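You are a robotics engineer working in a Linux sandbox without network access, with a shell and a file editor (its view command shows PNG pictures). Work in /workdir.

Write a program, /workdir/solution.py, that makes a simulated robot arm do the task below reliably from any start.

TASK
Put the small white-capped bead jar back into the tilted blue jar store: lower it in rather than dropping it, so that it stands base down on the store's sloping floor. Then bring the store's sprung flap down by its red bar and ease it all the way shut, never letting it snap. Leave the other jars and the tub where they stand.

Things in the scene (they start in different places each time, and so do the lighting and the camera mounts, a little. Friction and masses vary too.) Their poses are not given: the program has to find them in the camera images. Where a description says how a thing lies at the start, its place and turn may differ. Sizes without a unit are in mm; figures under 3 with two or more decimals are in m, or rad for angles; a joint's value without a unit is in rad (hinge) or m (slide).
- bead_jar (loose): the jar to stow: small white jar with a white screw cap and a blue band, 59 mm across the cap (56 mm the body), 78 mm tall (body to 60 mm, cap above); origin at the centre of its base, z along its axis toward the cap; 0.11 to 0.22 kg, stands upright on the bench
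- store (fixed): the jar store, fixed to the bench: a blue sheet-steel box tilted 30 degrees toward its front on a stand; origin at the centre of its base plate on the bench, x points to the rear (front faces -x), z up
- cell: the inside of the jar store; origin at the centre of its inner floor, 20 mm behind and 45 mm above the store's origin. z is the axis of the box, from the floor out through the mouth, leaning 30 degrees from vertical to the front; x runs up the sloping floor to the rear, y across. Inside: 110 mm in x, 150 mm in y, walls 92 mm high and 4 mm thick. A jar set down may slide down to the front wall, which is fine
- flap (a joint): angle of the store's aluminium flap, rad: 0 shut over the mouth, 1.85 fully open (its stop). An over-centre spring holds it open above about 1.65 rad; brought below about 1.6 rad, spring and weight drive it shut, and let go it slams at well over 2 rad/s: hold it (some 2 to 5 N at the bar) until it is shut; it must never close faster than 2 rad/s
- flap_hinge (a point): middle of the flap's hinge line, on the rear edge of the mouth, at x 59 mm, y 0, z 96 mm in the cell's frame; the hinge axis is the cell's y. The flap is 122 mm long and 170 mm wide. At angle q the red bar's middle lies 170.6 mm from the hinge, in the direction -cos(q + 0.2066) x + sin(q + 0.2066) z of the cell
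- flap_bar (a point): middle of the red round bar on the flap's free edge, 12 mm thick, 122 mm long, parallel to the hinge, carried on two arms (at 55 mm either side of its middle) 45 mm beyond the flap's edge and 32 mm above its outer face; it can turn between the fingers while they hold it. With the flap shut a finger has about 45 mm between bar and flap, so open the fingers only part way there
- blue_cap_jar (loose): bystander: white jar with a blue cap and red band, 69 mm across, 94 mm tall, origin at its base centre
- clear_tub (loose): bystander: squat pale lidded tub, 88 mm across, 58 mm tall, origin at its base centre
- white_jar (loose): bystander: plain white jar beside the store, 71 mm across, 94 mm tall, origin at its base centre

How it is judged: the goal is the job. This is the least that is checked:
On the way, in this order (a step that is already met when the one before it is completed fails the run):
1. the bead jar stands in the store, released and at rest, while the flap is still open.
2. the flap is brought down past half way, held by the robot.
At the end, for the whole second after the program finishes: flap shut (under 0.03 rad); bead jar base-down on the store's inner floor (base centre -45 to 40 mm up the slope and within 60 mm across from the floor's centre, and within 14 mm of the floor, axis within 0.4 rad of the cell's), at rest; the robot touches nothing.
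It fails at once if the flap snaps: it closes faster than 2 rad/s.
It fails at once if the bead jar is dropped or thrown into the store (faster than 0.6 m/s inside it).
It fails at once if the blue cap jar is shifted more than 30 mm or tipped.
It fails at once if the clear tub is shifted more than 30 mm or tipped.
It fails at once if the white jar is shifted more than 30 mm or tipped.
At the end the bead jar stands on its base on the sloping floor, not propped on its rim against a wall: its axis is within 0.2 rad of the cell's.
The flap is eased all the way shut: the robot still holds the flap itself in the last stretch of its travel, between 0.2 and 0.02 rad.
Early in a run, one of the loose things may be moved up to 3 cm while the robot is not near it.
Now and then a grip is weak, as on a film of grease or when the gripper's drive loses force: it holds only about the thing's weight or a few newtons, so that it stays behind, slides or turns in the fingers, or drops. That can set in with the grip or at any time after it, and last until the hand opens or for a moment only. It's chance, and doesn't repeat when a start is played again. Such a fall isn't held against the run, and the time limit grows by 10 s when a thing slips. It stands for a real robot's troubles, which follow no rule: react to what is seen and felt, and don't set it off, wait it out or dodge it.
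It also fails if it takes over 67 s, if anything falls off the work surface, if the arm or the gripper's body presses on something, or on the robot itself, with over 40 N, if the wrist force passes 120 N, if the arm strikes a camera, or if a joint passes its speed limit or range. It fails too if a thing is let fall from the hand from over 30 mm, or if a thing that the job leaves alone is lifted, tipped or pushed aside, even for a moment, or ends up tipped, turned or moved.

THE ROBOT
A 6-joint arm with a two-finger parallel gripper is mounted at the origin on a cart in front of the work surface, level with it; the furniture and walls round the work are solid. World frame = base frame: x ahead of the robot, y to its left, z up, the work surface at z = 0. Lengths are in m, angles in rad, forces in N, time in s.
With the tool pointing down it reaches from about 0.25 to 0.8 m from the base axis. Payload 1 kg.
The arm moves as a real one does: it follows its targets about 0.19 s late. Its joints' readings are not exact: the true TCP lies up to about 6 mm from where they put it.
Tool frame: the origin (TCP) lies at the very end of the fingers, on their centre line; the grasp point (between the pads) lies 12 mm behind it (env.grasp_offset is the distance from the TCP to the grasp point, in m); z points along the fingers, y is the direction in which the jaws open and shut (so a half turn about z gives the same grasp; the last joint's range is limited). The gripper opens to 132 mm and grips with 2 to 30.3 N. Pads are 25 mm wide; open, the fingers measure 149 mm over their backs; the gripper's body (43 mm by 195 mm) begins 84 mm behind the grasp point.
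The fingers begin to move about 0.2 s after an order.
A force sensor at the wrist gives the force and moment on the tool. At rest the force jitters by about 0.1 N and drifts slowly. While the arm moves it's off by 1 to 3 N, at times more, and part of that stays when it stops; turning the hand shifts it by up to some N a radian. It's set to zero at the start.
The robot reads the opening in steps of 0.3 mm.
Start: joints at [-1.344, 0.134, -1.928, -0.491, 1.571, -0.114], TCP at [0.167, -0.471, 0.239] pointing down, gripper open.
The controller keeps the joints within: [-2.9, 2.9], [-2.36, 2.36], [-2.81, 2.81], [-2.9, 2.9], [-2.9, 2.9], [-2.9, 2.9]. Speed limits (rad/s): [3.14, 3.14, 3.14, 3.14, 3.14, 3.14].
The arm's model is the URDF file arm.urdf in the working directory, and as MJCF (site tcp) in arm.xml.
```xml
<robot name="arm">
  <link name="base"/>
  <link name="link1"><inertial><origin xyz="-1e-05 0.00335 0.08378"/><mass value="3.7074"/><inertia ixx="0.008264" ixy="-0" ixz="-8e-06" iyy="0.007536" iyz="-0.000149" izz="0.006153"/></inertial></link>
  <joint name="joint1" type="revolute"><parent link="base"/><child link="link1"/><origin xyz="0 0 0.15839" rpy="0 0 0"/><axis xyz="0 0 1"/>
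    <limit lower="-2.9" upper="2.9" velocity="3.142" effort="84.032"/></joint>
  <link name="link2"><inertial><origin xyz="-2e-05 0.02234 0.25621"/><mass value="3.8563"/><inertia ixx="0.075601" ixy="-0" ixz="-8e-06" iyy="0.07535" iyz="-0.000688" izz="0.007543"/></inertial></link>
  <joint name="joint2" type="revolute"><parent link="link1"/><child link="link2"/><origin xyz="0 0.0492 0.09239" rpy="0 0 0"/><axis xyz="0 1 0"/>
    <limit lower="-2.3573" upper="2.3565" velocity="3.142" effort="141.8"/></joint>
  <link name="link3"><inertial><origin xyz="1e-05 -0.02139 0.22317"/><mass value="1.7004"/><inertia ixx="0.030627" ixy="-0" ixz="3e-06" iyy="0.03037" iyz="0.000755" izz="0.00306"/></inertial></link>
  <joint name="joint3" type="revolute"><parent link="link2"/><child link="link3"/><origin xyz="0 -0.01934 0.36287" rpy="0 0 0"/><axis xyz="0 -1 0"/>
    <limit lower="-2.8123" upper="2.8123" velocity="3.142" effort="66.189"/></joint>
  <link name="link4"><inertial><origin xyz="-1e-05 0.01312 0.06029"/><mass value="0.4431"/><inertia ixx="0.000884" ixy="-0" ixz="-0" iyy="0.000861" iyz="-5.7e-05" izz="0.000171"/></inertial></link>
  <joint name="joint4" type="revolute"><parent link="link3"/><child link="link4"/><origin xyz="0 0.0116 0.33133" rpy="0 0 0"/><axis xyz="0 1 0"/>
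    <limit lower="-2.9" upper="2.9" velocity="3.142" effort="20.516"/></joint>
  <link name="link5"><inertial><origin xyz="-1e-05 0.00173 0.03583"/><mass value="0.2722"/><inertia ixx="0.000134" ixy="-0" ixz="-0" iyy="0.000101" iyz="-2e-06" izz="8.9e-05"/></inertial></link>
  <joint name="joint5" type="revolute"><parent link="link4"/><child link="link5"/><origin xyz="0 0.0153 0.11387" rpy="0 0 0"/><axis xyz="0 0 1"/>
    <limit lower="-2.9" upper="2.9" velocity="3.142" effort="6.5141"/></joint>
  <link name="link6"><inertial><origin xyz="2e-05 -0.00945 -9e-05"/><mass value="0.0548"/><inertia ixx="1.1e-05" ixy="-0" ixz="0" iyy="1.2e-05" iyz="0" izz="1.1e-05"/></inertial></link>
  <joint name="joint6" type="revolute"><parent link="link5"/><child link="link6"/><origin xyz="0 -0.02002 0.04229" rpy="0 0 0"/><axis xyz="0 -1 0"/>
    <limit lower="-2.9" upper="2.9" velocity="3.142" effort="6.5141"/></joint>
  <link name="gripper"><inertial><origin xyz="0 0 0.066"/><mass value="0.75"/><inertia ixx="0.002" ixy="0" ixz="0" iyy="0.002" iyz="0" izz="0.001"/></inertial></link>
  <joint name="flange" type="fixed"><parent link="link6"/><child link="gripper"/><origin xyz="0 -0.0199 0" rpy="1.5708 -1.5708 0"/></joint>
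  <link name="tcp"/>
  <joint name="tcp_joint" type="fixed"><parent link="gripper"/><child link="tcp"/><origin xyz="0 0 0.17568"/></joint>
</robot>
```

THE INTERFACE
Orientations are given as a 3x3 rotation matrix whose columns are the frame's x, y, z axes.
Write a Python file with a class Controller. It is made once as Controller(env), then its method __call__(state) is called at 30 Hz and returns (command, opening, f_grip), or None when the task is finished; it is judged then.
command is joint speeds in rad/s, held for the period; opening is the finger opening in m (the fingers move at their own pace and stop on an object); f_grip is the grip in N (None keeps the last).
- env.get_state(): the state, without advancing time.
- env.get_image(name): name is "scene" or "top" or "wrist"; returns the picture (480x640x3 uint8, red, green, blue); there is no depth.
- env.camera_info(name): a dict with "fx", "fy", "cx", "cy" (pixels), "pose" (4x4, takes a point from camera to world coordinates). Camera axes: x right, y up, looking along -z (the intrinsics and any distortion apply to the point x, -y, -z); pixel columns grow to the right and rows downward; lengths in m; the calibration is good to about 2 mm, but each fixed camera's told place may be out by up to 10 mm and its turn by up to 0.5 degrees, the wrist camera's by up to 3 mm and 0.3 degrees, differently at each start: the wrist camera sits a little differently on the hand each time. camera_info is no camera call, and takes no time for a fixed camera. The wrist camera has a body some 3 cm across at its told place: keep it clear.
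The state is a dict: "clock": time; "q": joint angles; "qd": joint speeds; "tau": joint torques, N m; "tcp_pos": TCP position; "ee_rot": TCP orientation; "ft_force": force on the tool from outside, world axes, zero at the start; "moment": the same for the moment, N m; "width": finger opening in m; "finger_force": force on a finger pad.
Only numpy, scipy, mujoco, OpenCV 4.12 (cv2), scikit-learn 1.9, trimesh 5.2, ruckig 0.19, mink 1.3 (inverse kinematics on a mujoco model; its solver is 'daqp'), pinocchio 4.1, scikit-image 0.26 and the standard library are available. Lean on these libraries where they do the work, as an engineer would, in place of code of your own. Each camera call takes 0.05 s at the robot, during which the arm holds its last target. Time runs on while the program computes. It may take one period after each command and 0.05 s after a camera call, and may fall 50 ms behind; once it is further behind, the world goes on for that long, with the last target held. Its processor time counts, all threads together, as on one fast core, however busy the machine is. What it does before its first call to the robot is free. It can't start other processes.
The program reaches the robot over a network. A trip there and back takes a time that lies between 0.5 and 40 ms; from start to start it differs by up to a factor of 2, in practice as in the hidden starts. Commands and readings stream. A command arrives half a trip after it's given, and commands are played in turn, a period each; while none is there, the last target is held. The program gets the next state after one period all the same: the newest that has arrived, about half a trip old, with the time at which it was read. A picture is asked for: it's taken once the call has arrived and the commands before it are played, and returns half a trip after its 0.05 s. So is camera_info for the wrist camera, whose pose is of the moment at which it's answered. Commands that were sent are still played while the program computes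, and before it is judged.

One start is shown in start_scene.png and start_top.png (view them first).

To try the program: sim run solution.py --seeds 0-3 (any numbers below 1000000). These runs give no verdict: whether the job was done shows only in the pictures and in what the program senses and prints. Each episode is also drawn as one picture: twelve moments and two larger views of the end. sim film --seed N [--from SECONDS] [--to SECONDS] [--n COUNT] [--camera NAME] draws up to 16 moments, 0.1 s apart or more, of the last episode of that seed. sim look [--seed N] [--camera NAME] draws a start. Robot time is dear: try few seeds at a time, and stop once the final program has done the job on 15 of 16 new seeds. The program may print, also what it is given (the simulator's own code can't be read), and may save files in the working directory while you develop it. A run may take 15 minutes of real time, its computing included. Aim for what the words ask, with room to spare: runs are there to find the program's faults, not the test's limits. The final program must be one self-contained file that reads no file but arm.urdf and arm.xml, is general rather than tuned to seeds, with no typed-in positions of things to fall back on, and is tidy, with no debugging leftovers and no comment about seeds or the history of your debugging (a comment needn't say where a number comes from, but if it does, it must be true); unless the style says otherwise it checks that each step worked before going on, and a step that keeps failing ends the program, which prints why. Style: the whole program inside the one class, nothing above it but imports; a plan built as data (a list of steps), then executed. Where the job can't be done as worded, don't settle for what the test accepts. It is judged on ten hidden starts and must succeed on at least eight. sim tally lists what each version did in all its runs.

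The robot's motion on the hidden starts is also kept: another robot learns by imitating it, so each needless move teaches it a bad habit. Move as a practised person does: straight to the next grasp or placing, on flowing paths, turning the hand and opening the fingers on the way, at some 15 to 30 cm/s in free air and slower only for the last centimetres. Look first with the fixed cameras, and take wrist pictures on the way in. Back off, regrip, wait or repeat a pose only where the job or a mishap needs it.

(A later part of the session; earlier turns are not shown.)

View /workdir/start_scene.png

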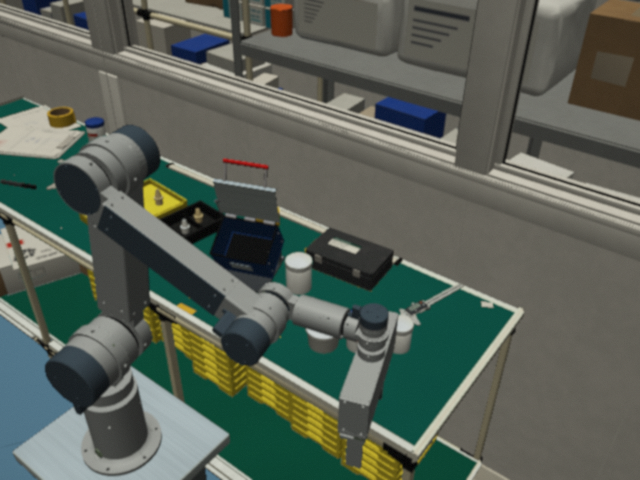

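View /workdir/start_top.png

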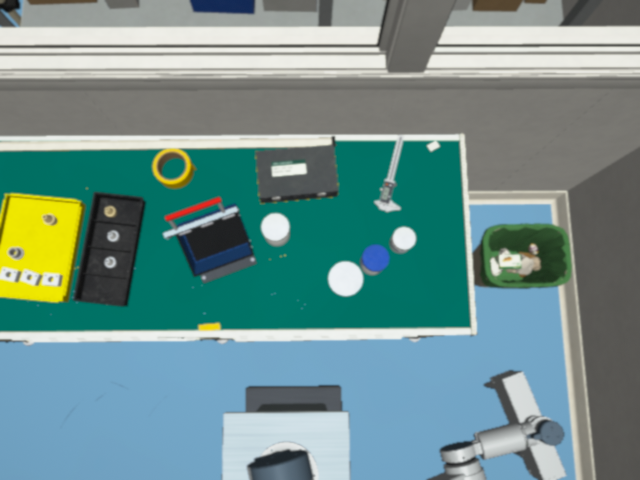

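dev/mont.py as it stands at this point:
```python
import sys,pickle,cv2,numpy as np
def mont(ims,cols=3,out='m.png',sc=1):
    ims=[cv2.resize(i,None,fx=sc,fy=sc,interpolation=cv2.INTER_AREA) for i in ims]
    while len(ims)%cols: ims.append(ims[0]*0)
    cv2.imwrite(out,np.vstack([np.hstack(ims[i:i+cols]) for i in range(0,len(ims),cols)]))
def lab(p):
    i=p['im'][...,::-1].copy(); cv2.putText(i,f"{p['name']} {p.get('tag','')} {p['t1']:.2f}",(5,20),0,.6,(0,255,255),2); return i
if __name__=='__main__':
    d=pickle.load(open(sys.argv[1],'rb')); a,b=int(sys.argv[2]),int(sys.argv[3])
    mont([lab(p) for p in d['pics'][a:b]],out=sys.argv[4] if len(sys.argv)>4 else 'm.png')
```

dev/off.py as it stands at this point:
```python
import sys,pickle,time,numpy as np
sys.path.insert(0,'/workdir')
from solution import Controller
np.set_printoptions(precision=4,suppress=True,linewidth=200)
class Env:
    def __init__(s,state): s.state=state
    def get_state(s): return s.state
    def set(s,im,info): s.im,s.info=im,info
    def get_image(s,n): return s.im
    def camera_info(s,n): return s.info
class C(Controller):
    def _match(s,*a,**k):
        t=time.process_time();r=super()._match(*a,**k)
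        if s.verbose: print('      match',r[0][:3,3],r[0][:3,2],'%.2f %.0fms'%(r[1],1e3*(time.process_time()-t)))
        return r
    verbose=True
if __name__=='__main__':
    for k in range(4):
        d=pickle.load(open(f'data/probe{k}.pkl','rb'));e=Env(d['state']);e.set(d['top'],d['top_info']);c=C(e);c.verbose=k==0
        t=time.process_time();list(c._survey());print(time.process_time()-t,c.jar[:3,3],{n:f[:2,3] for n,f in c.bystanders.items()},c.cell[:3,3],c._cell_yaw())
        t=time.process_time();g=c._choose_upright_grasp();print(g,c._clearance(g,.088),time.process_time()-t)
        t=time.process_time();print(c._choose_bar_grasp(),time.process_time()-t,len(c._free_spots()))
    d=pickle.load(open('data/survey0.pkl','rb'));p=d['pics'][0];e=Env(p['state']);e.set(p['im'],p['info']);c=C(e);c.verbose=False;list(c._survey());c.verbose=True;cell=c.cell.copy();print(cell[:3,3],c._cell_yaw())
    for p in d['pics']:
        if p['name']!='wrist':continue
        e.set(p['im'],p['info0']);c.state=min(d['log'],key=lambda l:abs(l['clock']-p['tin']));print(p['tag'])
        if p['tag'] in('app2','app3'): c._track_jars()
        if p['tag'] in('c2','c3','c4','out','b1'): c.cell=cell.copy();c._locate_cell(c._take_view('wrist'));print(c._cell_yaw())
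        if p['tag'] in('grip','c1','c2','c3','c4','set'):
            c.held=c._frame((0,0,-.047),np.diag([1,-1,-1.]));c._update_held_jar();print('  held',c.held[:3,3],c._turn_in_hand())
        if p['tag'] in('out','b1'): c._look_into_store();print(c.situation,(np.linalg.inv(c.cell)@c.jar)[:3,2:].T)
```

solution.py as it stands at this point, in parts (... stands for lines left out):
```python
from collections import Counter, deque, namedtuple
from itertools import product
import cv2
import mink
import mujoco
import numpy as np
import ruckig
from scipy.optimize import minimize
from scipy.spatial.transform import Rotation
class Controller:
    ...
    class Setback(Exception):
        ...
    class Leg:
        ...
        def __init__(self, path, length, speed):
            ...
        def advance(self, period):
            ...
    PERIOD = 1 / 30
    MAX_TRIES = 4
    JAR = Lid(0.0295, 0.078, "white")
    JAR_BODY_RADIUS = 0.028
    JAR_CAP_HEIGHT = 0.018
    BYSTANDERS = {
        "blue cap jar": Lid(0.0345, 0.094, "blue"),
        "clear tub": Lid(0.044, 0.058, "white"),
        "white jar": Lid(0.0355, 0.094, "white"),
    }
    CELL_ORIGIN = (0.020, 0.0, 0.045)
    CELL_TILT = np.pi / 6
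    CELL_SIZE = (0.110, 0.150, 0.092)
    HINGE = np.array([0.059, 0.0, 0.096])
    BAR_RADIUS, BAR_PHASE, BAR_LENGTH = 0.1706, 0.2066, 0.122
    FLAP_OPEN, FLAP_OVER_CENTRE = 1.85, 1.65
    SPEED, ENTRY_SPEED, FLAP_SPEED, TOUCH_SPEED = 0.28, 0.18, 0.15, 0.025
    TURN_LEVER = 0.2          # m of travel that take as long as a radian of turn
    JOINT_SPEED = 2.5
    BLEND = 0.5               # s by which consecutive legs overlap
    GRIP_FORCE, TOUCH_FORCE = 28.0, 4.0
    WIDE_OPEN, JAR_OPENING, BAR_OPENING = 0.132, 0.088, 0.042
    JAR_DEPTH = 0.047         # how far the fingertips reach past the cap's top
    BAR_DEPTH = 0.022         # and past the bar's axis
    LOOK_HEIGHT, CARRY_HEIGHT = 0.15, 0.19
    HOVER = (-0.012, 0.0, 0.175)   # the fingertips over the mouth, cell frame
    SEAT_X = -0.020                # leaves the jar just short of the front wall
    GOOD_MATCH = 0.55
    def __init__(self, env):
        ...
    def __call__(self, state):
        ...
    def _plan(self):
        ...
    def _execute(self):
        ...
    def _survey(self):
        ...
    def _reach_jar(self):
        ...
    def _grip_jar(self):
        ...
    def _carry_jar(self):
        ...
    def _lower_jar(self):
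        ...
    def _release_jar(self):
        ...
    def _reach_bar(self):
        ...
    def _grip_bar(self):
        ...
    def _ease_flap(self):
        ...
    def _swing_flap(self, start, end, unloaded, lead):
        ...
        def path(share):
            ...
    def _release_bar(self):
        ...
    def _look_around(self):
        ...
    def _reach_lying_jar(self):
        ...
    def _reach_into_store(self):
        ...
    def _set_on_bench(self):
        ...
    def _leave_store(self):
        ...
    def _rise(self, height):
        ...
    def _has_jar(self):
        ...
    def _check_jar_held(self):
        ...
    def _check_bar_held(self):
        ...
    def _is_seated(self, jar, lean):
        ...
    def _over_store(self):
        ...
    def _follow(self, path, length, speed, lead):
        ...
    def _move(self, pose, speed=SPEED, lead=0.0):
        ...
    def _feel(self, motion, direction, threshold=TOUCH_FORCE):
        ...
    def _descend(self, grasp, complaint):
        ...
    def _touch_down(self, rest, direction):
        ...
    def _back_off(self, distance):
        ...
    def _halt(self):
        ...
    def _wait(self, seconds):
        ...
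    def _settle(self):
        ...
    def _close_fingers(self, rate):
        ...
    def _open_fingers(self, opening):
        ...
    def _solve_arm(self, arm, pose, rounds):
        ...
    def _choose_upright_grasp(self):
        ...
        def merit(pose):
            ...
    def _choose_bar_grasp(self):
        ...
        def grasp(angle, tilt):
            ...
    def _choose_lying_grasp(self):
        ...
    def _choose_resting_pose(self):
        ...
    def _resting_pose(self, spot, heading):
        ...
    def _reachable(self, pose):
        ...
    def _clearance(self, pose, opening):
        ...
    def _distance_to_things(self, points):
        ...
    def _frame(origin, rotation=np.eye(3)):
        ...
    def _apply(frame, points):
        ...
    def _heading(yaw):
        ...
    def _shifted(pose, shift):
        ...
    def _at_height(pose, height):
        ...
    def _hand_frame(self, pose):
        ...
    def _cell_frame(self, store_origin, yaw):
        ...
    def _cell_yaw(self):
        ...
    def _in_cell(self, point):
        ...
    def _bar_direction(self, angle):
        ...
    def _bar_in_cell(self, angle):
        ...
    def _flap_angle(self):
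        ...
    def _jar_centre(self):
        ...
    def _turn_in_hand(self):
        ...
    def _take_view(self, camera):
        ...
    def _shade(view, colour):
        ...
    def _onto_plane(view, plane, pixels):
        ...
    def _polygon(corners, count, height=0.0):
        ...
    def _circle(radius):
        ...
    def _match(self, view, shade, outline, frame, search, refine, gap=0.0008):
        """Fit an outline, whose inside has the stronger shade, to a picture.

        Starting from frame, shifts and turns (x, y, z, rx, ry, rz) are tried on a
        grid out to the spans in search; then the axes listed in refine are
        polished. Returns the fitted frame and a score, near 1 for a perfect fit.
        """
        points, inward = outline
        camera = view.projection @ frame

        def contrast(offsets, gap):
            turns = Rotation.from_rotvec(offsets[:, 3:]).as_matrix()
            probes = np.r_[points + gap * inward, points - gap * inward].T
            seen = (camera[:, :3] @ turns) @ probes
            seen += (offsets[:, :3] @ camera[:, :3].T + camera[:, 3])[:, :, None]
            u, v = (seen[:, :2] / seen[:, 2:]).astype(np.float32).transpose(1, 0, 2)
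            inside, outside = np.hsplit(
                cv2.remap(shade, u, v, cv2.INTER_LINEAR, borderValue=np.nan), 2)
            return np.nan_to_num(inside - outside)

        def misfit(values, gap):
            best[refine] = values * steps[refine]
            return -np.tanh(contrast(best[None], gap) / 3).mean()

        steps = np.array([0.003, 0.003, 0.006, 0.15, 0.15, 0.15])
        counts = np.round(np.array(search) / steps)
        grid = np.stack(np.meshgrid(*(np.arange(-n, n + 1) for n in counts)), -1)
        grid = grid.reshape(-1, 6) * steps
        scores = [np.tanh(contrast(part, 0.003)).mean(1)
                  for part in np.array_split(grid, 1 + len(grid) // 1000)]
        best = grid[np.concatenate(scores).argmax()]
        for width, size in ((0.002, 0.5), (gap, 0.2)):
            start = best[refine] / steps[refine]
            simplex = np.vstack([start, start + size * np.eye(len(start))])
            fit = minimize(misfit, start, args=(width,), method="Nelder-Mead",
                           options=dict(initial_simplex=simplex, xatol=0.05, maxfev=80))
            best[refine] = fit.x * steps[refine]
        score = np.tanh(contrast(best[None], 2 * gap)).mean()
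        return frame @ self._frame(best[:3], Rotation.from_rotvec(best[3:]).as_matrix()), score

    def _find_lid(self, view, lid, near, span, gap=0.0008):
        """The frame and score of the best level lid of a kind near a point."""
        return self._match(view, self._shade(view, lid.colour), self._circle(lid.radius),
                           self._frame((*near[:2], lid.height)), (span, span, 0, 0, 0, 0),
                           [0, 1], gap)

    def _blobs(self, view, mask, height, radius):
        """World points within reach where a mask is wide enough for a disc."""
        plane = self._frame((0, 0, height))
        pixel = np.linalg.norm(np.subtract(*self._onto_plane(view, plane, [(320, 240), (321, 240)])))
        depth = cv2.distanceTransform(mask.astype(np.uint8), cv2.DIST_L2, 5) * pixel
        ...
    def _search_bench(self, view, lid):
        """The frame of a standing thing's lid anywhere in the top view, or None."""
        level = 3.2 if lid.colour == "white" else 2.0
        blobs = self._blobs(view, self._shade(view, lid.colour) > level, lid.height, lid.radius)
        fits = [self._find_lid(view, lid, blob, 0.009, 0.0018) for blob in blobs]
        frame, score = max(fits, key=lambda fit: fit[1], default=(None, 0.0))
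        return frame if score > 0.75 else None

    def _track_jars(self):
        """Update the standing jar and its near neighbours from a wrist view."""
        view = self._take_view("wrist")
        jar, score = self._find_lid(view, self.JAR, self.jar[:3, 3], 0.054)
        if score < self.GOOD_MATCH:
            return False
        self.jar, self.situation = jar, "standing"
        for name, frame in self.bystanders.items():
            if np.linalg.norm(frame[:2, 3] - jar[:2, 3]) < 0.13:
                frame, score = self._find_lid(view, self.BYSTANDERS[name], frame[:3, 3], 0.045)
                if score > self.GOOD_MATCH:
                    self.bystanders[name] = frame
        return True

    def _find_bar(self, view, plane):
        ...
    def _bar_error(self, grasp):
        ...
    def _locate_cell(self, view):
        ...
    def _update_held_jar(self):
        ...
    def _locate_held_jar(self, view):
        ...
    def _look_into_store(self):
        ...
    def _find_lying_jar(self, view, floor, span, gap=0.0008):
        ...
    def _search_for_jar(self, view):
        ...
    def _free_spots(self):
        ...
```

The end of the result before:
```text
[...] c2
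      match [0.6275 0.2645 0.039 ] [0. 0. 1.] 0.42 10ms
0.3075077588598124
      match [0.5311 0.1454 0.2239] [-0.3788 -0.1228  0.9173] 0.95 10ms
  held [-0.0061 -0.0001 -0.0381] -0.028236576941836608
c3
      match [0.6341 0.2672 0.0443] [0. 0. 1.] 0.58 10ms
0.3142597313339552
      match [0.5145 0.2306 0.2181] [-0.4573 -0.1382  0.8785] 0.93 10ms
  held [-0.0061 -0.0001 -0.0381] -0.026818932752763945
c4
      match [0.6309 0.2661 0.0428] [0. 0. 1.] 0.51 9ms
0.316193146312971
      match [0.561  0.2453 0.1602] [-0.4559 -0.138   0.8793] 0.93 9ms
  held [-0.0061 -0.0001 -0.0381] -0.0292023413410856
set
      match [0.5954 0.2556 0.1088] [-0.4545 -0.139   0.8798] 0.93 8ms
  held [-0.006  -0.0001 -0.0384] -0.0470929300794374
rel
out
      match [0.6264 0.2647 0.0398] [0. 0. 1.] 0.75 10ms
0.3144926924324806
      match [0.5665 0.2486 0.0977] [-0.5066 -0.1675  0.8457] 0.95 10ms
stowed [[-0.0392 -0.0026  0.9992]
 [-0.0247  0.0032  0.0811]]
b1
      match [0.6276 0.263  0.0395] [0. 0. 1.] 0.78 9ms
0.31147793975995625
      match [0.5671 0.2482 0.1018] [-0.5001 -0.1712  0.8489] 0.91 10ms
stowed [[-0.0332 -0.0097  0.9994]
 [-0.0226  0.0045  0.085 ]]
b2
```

```bash
cd /workdir; python - <<'E'
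s=open('solution.py').read()
s=s.replace('''                           options=dict(initial_simplex=simplex, xatol=0.05, maxfev=80))''','''                           options=dict(initial_simplex=simplex, xatol=0.02, maxfev=200))''')
s=s.replace("for width, size in ((0.002, 0.5), (gap, 0.2)):","for width, size in ((0.002, 0.8), (gap, 0.4)):")
s=s.replace('''    def _find_lid(self, view, lid, near, span, gap=0.0008):
        """The frame and score of the best level lid of a kind near a point."""
        return self._match(view, self._shade(view, lid.colour), self._circle(lid.radius),
                           self._frame((*near[:2], lid.height)), (span, span, 0, 0, 0, 0),
                           [0, 1], gap)
''','''    def _find_lid(self, view, shade, lid, near, span, gap=0.0008):
        """The frame and score of the best level lid of a kind near a point."""
        return self._match(view, shade, self._circle(lid.radius),
                           self._frame((*near[:2], lid.height)), (span, span, 0, 0, 0, 0),
                           [0, 1], gap)
''')
s=s.replace('''        level = 3.2 if lid.colour == "white" else 2.0
        blobs = self._blobs(view, self._shade(view, lid.colour) > level, lid.height, lid.radius)
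        fits = [self._find_lid(view, lid, blob, 0.009, 0.0018) for blob in blobs]
        frame, score = max(fits, key=lambda fit: fit[1], default=(None, 0.0))
        return frame if score > 0.75 else None
''','''        shade = self._shade(view, lid.colour) / (3.2 if lid.colour == "white" else 2.0)
        fits = [self._find_lid(view, shade, lid, blob, 0.009, 0.0018)
                for blob in self._blobs(view, shade > 1, lid.height, lid.radius)]
        frame, score = max(fits, key=lambda fit: fit[1], default=(None, 0.0))
        return frame if score > 0.5 else None
''')
s=s.replace('''        jar, score = self._find_lid(view, self.JAR, self.jar[:3, 3], 0.054)
''','''        shades = {colour: self._shade(view, colour) for colour in ("white", "blue")}
        jar, score = self._find_lid(view, shades["white"], self.JAR, self.jar[:3, 3], 0.054)
''')
s=s.replace('''                frame, score = self._find_lid(view, self.BYSTANDERS[name], frame[:3, 3], 0.045)
''','''                lid = self.BYSTANDERS[name]
                frame, score = self._find_lid(view, shades[lid.colour], lid, frame[:3, 3], 0.045)
''')
open('solution.py','w').write(s)
E
sed -i 's/c.verbose=k==0/c.verbose=k<2/' dev/off.py; OMP_NUM_THREADS=1 python dev/off.py
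cat > dev/wrap.py <<'E'


import os, pickle, time, json
_Base = Controller
class Controller(_Base):
    def __init__(s, env):
        s.log=[]; s.pics=[]; s.cur=''; s.notes=[]
        super().__init__(env)
    def _plan(s):
        def wrap(st):
            def act():
                s.cur=st.name; s.notes.append('%.2f %s'%(s.state['clock'],st.name))
                yield from st.action()
            return st._replace(action=act)
        return [wrap(x) for x in super()._plan()]
    def _take_view(s,c):
        v=super()._take_view(c)
        s.pics.append(dict(name=c,tag=s.cur,im=v.image,P=v.projection,hand=v.hand,t1=s.state['clock'],fits=[],cell=None if s.cell is None else s.cell.copy(),jar=s.jar,held=s.held))
        return v
    def _match(s,view,shade,outline,*a,**k):
        r=super()._match(view,shade,outline,*a,**k)
        s.pics[-1]['fits'].append((r[0],r[1],outline[0]))
        return r
    def _bar_error(s,g):
        r=super()._bar_error(g); s.notes.append('   bar err %s'%(None if r is None else (1000*r@s._hand_frame(g)[:3,:3]).round(1))); return r
    def _locate_held_jar(s,v):
        super()._locate_held_jar(v); s.notes.append('   held %s turn %.2f'%((1000*s.held[:3,3]).round(1),s._turn_in_hand()))
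    def _look_into_store(s):
        r=super()._look_into_store(); j=np.linalg.inv(s.cell)@s.jar
        s.notes.append('   instore %s %s cap %s lean %.3f'%(r,s.situation,(1000*j[:3,3]).round(1),np.arccos(min(1,j[2,2])))); return r
    def _locate_cell(s,v):
        c=s.cell.copy(); y=s._cell_yaw(); r=super()._locate_cell(v)
        s.notes.append('   cell %s %s yaw %.2f shift %s dyaw %.3f score %.2f'%(r,s.cell[:3,3].round(3),y,(1000*(s.cell[:3,3]-c[:3,3])).round(1),s._cell_yaw()-y,s.pics[-1]['fits'][-1][1])); return r
    def _release_bar(s):
        s.notes.append('   shut at %.3f tilt %.2f'%(s._flap_angle(),s.goal[4])); yield from super()._release_bar()
    def inject(s,out): return out
    def __call__(s,state):
        try: out=super().__call__(state)
        except Exception:
            import traceback; traceback.print_exc(); print(traceback.format_exc()); out=None
        s.log.append(dict(state,pose=s.pose.copy(),qt=s.joints.copy(),opening=s.opening,cur=s.cur,flap=s._flap_angle() if s.cell is not None else 0))
        if out is None or state['clock']>76:
            name='data/run_%d.pkl'%(time.time()*1000%1e8)
            print('\n'.join(s.notes)); print(name)
            pickle.dump(dict(log=s.log,pics=s.pics,cell=s.cell),open(name,'wb'))
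            return None
        return s.inject(out)
E
cat solution.py dev/wrap.py > dev/t.py
```

```text
      match [0.6428 0.1141 0.078 ] [0. 0. 1.] 0.38 6ms
      match [ 0.5918 -0.1847  0.078 ] [0. 0. 1.] 0.30 6ms
      match [ 0.6146 -0.2656  0.078 ] [0. 0. 1.] 0.68 5ms
      match [ 0.6083 -0.0872  0.094 ] [0. 0. 1.] 0.88 5ms
      match [0.6383 0.1017 0.058 ] [0. 0. 1.] 0.51 4ms
      match [ 0.6111 -0.1772  0.058 ] [0. 0. 1.] 0.77 5ms
      match [ 0.6049 -0.2735  0.058 ] [0. 0. 1.] 0.30 4ms
      match [0.6377 0.1031 0.094 ] [0. 0. 1.] 0.70 5ms
      match [ 0.5943 -0.1683  0.094 ] [0. 0. 1.] 0.36 5ms
      match [ 0.6043 -0.2604  0.094 ] [0. 0. 1.] 0.58 4ms
0.06705745699999999 [ 0.6146 -0.2656  0.078 ] {'blue cap jar': array([ 0.6083, -0.0872]), 'clear tub': array([ 0.6111, -0.1772]), 'white jar': array([0.6377, 0.1031])} [0.6374 0.2644 0.045 ] 0.29501922722138363
[ 0.6146 -0.2656  0.031   0.295   0.     -1.503 ] 0.02910160979015683 0.002640472000000005
[0.6493 0.268  0.3128 0.295  0.8    1.5708] 0.002168901000000001 70
      match [0.858  0.0136 0.078 ] [0. 0. 1.] 0.16 6ms
      match [0.6258 0.0038 0.078 ] [0. 0. 1.] 0.38 5ms
      match [ 0.5392 -0.3177  0.078 ] [0. 0. 1.] 0.72 4ms
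      match [ 0.472  -0.3999  0.078 ] [0. 0. 1.] 0.30 6ms
      match [ 0.5836 -0.2384  0.094 ] [0. 0. 1.] 0.90 6ms
      match [ 0.6157 -0.002   0.058 ] [0. 0. 1.] 0.52 5ms
      match [ 0.5472 -0.3084  0.058 ] [0. 0. 1.] 0.30 5ms
      match [ 0.4896 -0.3957  0.058 ] [0. 0. 1.] 0.77 4ms
      match [ 0.6161 -0.0037  0.094 ] [0. 0. 1.] 0.71 6ms
      match [ 0.5317 -0.3114  0.094 ] [0. 0. 1.] 0.57 5ms
      match [ 0.4792 -0.3775  0.094 ] [0. 0. 1.] 0.37 4ms
0.07180137399999997 [ 0.5392 -0.3177  0.078 ] {'blue cap jar': array([ 0.5836, -0.2384]), 'clear tub': array([ 0.4896, -0.3957]), 'white jar': array([ 0.6161, -0.0037])} [0.5864 0.163  0.045 ] 0.6504486571921012
[ 0.5392 -0.3177  0.031   0.6504  0.      0.0171] 0.03194443886108747 0.0026103219999999983
[ 0.5963  0.1705  0.3128  0.6504  0.8    -1.5708] 0.0017092309999999777 41
0.06228702799999997 [ 0.4837 -0.2811  0.078 ] {'blue cap jar': array([ 0.4035, -0.2373]), 'clear tub': array([ 0.5616, -0.3255]), 'white jar': array([0.6751, 0.1212])} [0.61   0.2847 0.045 ] 0.8611831175249921
[ 0.4837 -0.2811  0.031   0.8612  0.     -1.0876] 0.03156539307789179 0.0025531920000000374
[ 0.6181  0.2942  0.3128  0.8612  0.8    -1.5708] 0.00163346200000003 47
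0.071302101 [ 0.4325 -0.2159  0.078 ] {'blue cap jar': array([ 0.5885, -0.1293]), 'clear tub': array([ 0.5083, -0.1718]), 'white jar': array([0.6366, 0.0777])} [0.6236 0.2343 0.045 ] 0.34800971320818685
[ 0.4325 -0.2159  0.031   0.348   0.     -0.0111] 0.0345959849138294 0.002611911999999994
[0.6338 0.238  0.3113 0.348  0.7    1.5708] 0.00283014199999998 37
[0.6374 0.2644 0.045 ] 0.29501922722138363
app
app2
      match [ 0.6085 -0.2635  0.078 ] [0. 0. 1.] 0.95 5ms
      match [ 0.6049 -0.1774  0.058 ] [0. 0. 1.] 0.96 6ms
app3
      match [ 0.612 -0.262  0.078] [0. 0. 1.] 0.95 7ms
      match [ 0.6084 -0.1768  0.058 ] [0. 0. 1.] 0.96 6ms
down
grip
      match [ 0.6132 -0.2578  0.0699] [ 0.0036 -0.0661  0.9978] 0.91 14ms
  held [-0.0067 -0.0001 -0.0374] -0.06715477491172822
c1
      match [0.5566 0.0133 0.2238] [-0.2487 -0.0923  0.9642] 0.97 12ms
  held [-0.0077 -0.0018 -0.038 ] -0.024546921140286875
c2
      match [0.6275 0.2648 0.0386] [0. 0. 1.] 0.43 11ms
0.30435342817752714
      match [0.531  0.1454 0.2239] [-0.3801 -0.1227  0.9168] 0.95 13ms
  held [-0.0062 -0.0001 -0.0381] -0.026834506312030944
c3
      match [0.63   0.2659 0.042 ] [0. 0. 1.] 0.61 12ms
0.3179264502165625
      match [0.5146 0.2306 0.2181] [-0.455  -0.1375  0.8798] 0.93 12ms
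  held [-0.0061 -0.0001 -0.0381] -0.02963904263847577
c4
      match [0.6322 0.2666 0.0436] [0. 0. 1.] 0.50 10ms
0.31663250974159374
      match [0.561  0.2453 0.1602] [-0.4556 -0.1379  0.8795] 0.93 12ms
  held [-0.0061 -0.0001 -0.0381] -0.02959594906553933
set
      match [0.5953 0.2556 0.1088] [-0.4558 -0.1394  0.8791] 0.93 13ms
  held [-0.006  -0.0001 -0.0384] -0.04551749428108434
rel
out
      match [0.6264 0.2647 0.0398] [0. 0. 1.] 0.75 11ms
0.31478033006048756
      match [0.5663 0.2485 0.0986] [-0.5152 -0.168   0.8404] 0.95 13ms
stowed [[-0.0491 -0.0002  0.9988]
 [-0.0245  0.0032  0.082 ]]
b1
      match [0.6275 0.263  0.0394] [0. 0. 1.] 0.78 17ms
0.31115862979960224
      match [0.5673 0.2482 0.101 ] [-0.4878 -0.179   0.8544] 0.91 17ms
stowed [[-0.0224 -0.021   0.9995]
 [-0.0228  0.0044  0.0843]]
b2
```

```bash
cd /workdir; python - <<'E'
s=open('solution.py').read()
s=s.replace('''        shade = self._shade(view, lid.colour) / (3.2 if lid.colour == "white" else 2.0)
''','''        exposure = np.percentile(view.image[::4, ::4], 99) / 240
        shade = self._shade(view, lid.colour) / (exposure * (3.2 if lid.colour == "white" else 2.0))
''')
open('solution.py','w').write(s)
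E
cat > dev/view.py <<'E'
import sys,pickle,cv2,numpy as np
sys.path.insert(0,'dev')
from mont import mont,lab
d=pickle.load(open(sys.argv[1],'rb'));a,b=(int(sys.argv[2]),int(sys.argv[3])) if len(sys.argv)>3 else (0,99)
out=[]
for p in d['pics'][a:b]:
    im=lab(p)
    for f,sc,pts in p['fits']:
        if sc<0.25 or (p['name']=='top' and sc<0.5): continue
        w=(pts@f[:3,:3].T+f[:3,3])@p['P'][:,:3].T+p['P'][:,3];uv=w[:,:2]/w[:,2:]
        for u in uv: cv2.circle(im,(int(round(u[0])),int(round(u[1]))),1,(0,0,255),-1)
        cv2.putText(im,'%.2f'%sc,tuple(uv.mean(0).astype(int).tolist()),0,.5,(255,0,255),2)
    out.append(im)
mont(out,4 if len(out)>6 else 3,sc=.75 if len(out)>6 else 1)
E
cat solution.py dev/wrap.py > dev/t.py; sim run dev/t.py --seeds 0-1
```

```text
seed 0: ran (35.38 s)
  peaks (forces smoothed over 0.04 s; joint_speed as a share of its limit): {'wrist_N': 19.88, 'joint_speed': 0.6}
  printed:
    'release the jar' failed: the jar is not standing in the store.
    'release the jar' failed: the jar is not standing in the store.
    Giving up at 'grip the jar': the jar is not standing in the store.
    0.00 survey the bench
    0.00 reach for the jar
    3.17 grip the jar
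    3.61 carry the jar
       cell True [0.627 0.265 0.04 ] yaw 0.30 shift [-10.7   0.9  -4.8] dyaw 0.021 score 0.67
       held [ -3.1  -0.9 -37.3] turn -0.03
    6.28 lower the jar
       held [ -3.1  -0.9 -37.2] turn -0.03
    7.92 release the jar
       instore True askew in the store cap [-22.3  -2.7  82.8] lean 0.407
    9.17 look around
       instore True askew in the store cap [-21.8  -1.   84. ] lean 0.351
    10.00 reach into the store
    11.39 grip the jar
    11.82 set the jar on the bench
       held [ 10.3  -1.  -39.3] turn -0.46
       held [ 10.3  -1.  -39.3] turn -0.46
    15.67 look around
    17.70 reach for the jar
    19.21 grip the jar
    19.64 carry the jar
       cell True [0.627 0.265 0.04 ] yaw 0.32 shift [ 0.  -0.3 -0.1] dyaw -0.000 score 0.88
       held [ -3.4  -0.3 -38.8] turn -0.04
    21.24 lower the jar
       held [ -3.5  -0.3 -38.3] turn -0.06
    22.93 release the jar
       instore True askew in the store cap [-22.2  -1.   81.9] lean 0.376
    24.17 look around
       instore True askew in the store cap [-21.8  -0.9  83.4] lean 0.352
    25.00 reach into the store
    26.39 grip the jar
    26.82 set the jar on the bench
       held [ 10.8  -1.1 -40.8] turn -0.42
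       held [  9.7  -0.5 -41.2] turn -0.39
    30.60 look around
    32.60 reach for the jar
    data/run_14807772.pkl
seed 1: ran (17.54 s)
  peaks (forces smoothed over 0.04 s; joint_speed as a share of its limit): {'wrist_N': 41.63, 'joint_speed': 0.49}
  printed:
    The jar stands in the store and the flap is shut.
    0.00 survey the bench
    0.00 reach for the jar
    2.84 grip the jar
    3.24 carry the jar
       cell True [0.615 0.277 0.039] yaw 0.86 shift [ 4.6 -8.1 -6.3] dyaw 0.010 score 0.87
       held [ -2.9  -3.3 -38. ] turn -0.05
    5.91 lower the jar
       held [ -2.8  -3.3 -38.2] turn -0.07
    7.59 release the jar
       instore True stowed cap [-25.2  -2.1  78.8] lean 0.032
    8.74 reach for the bar
       bar err [ 3.8 -5.8 -0. ]
    11.05 grip the bar
    11.65 ease the flap shut
    14.92 let go of the bar
       shut at -0.021 tilt 0.80
       bar err [ 2.9 -3.9 -0. ]
    data/run_14786906.pkl
seed 0 drawn, picture: /workdir/pics/film_7_0.png
seed 1 drawn, picture: /workdir/pics/film_7_1.png
2 run
```

```bash
cd /workdir; python dev/view.py data/run_14807772.pkl 0 12; cp m.png m2.png; python dev/view.py data/run_14786906.pkl
```

View /workdir/m2.png

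View /workdir/m.png

View /workdir/pics/film_7_1.png

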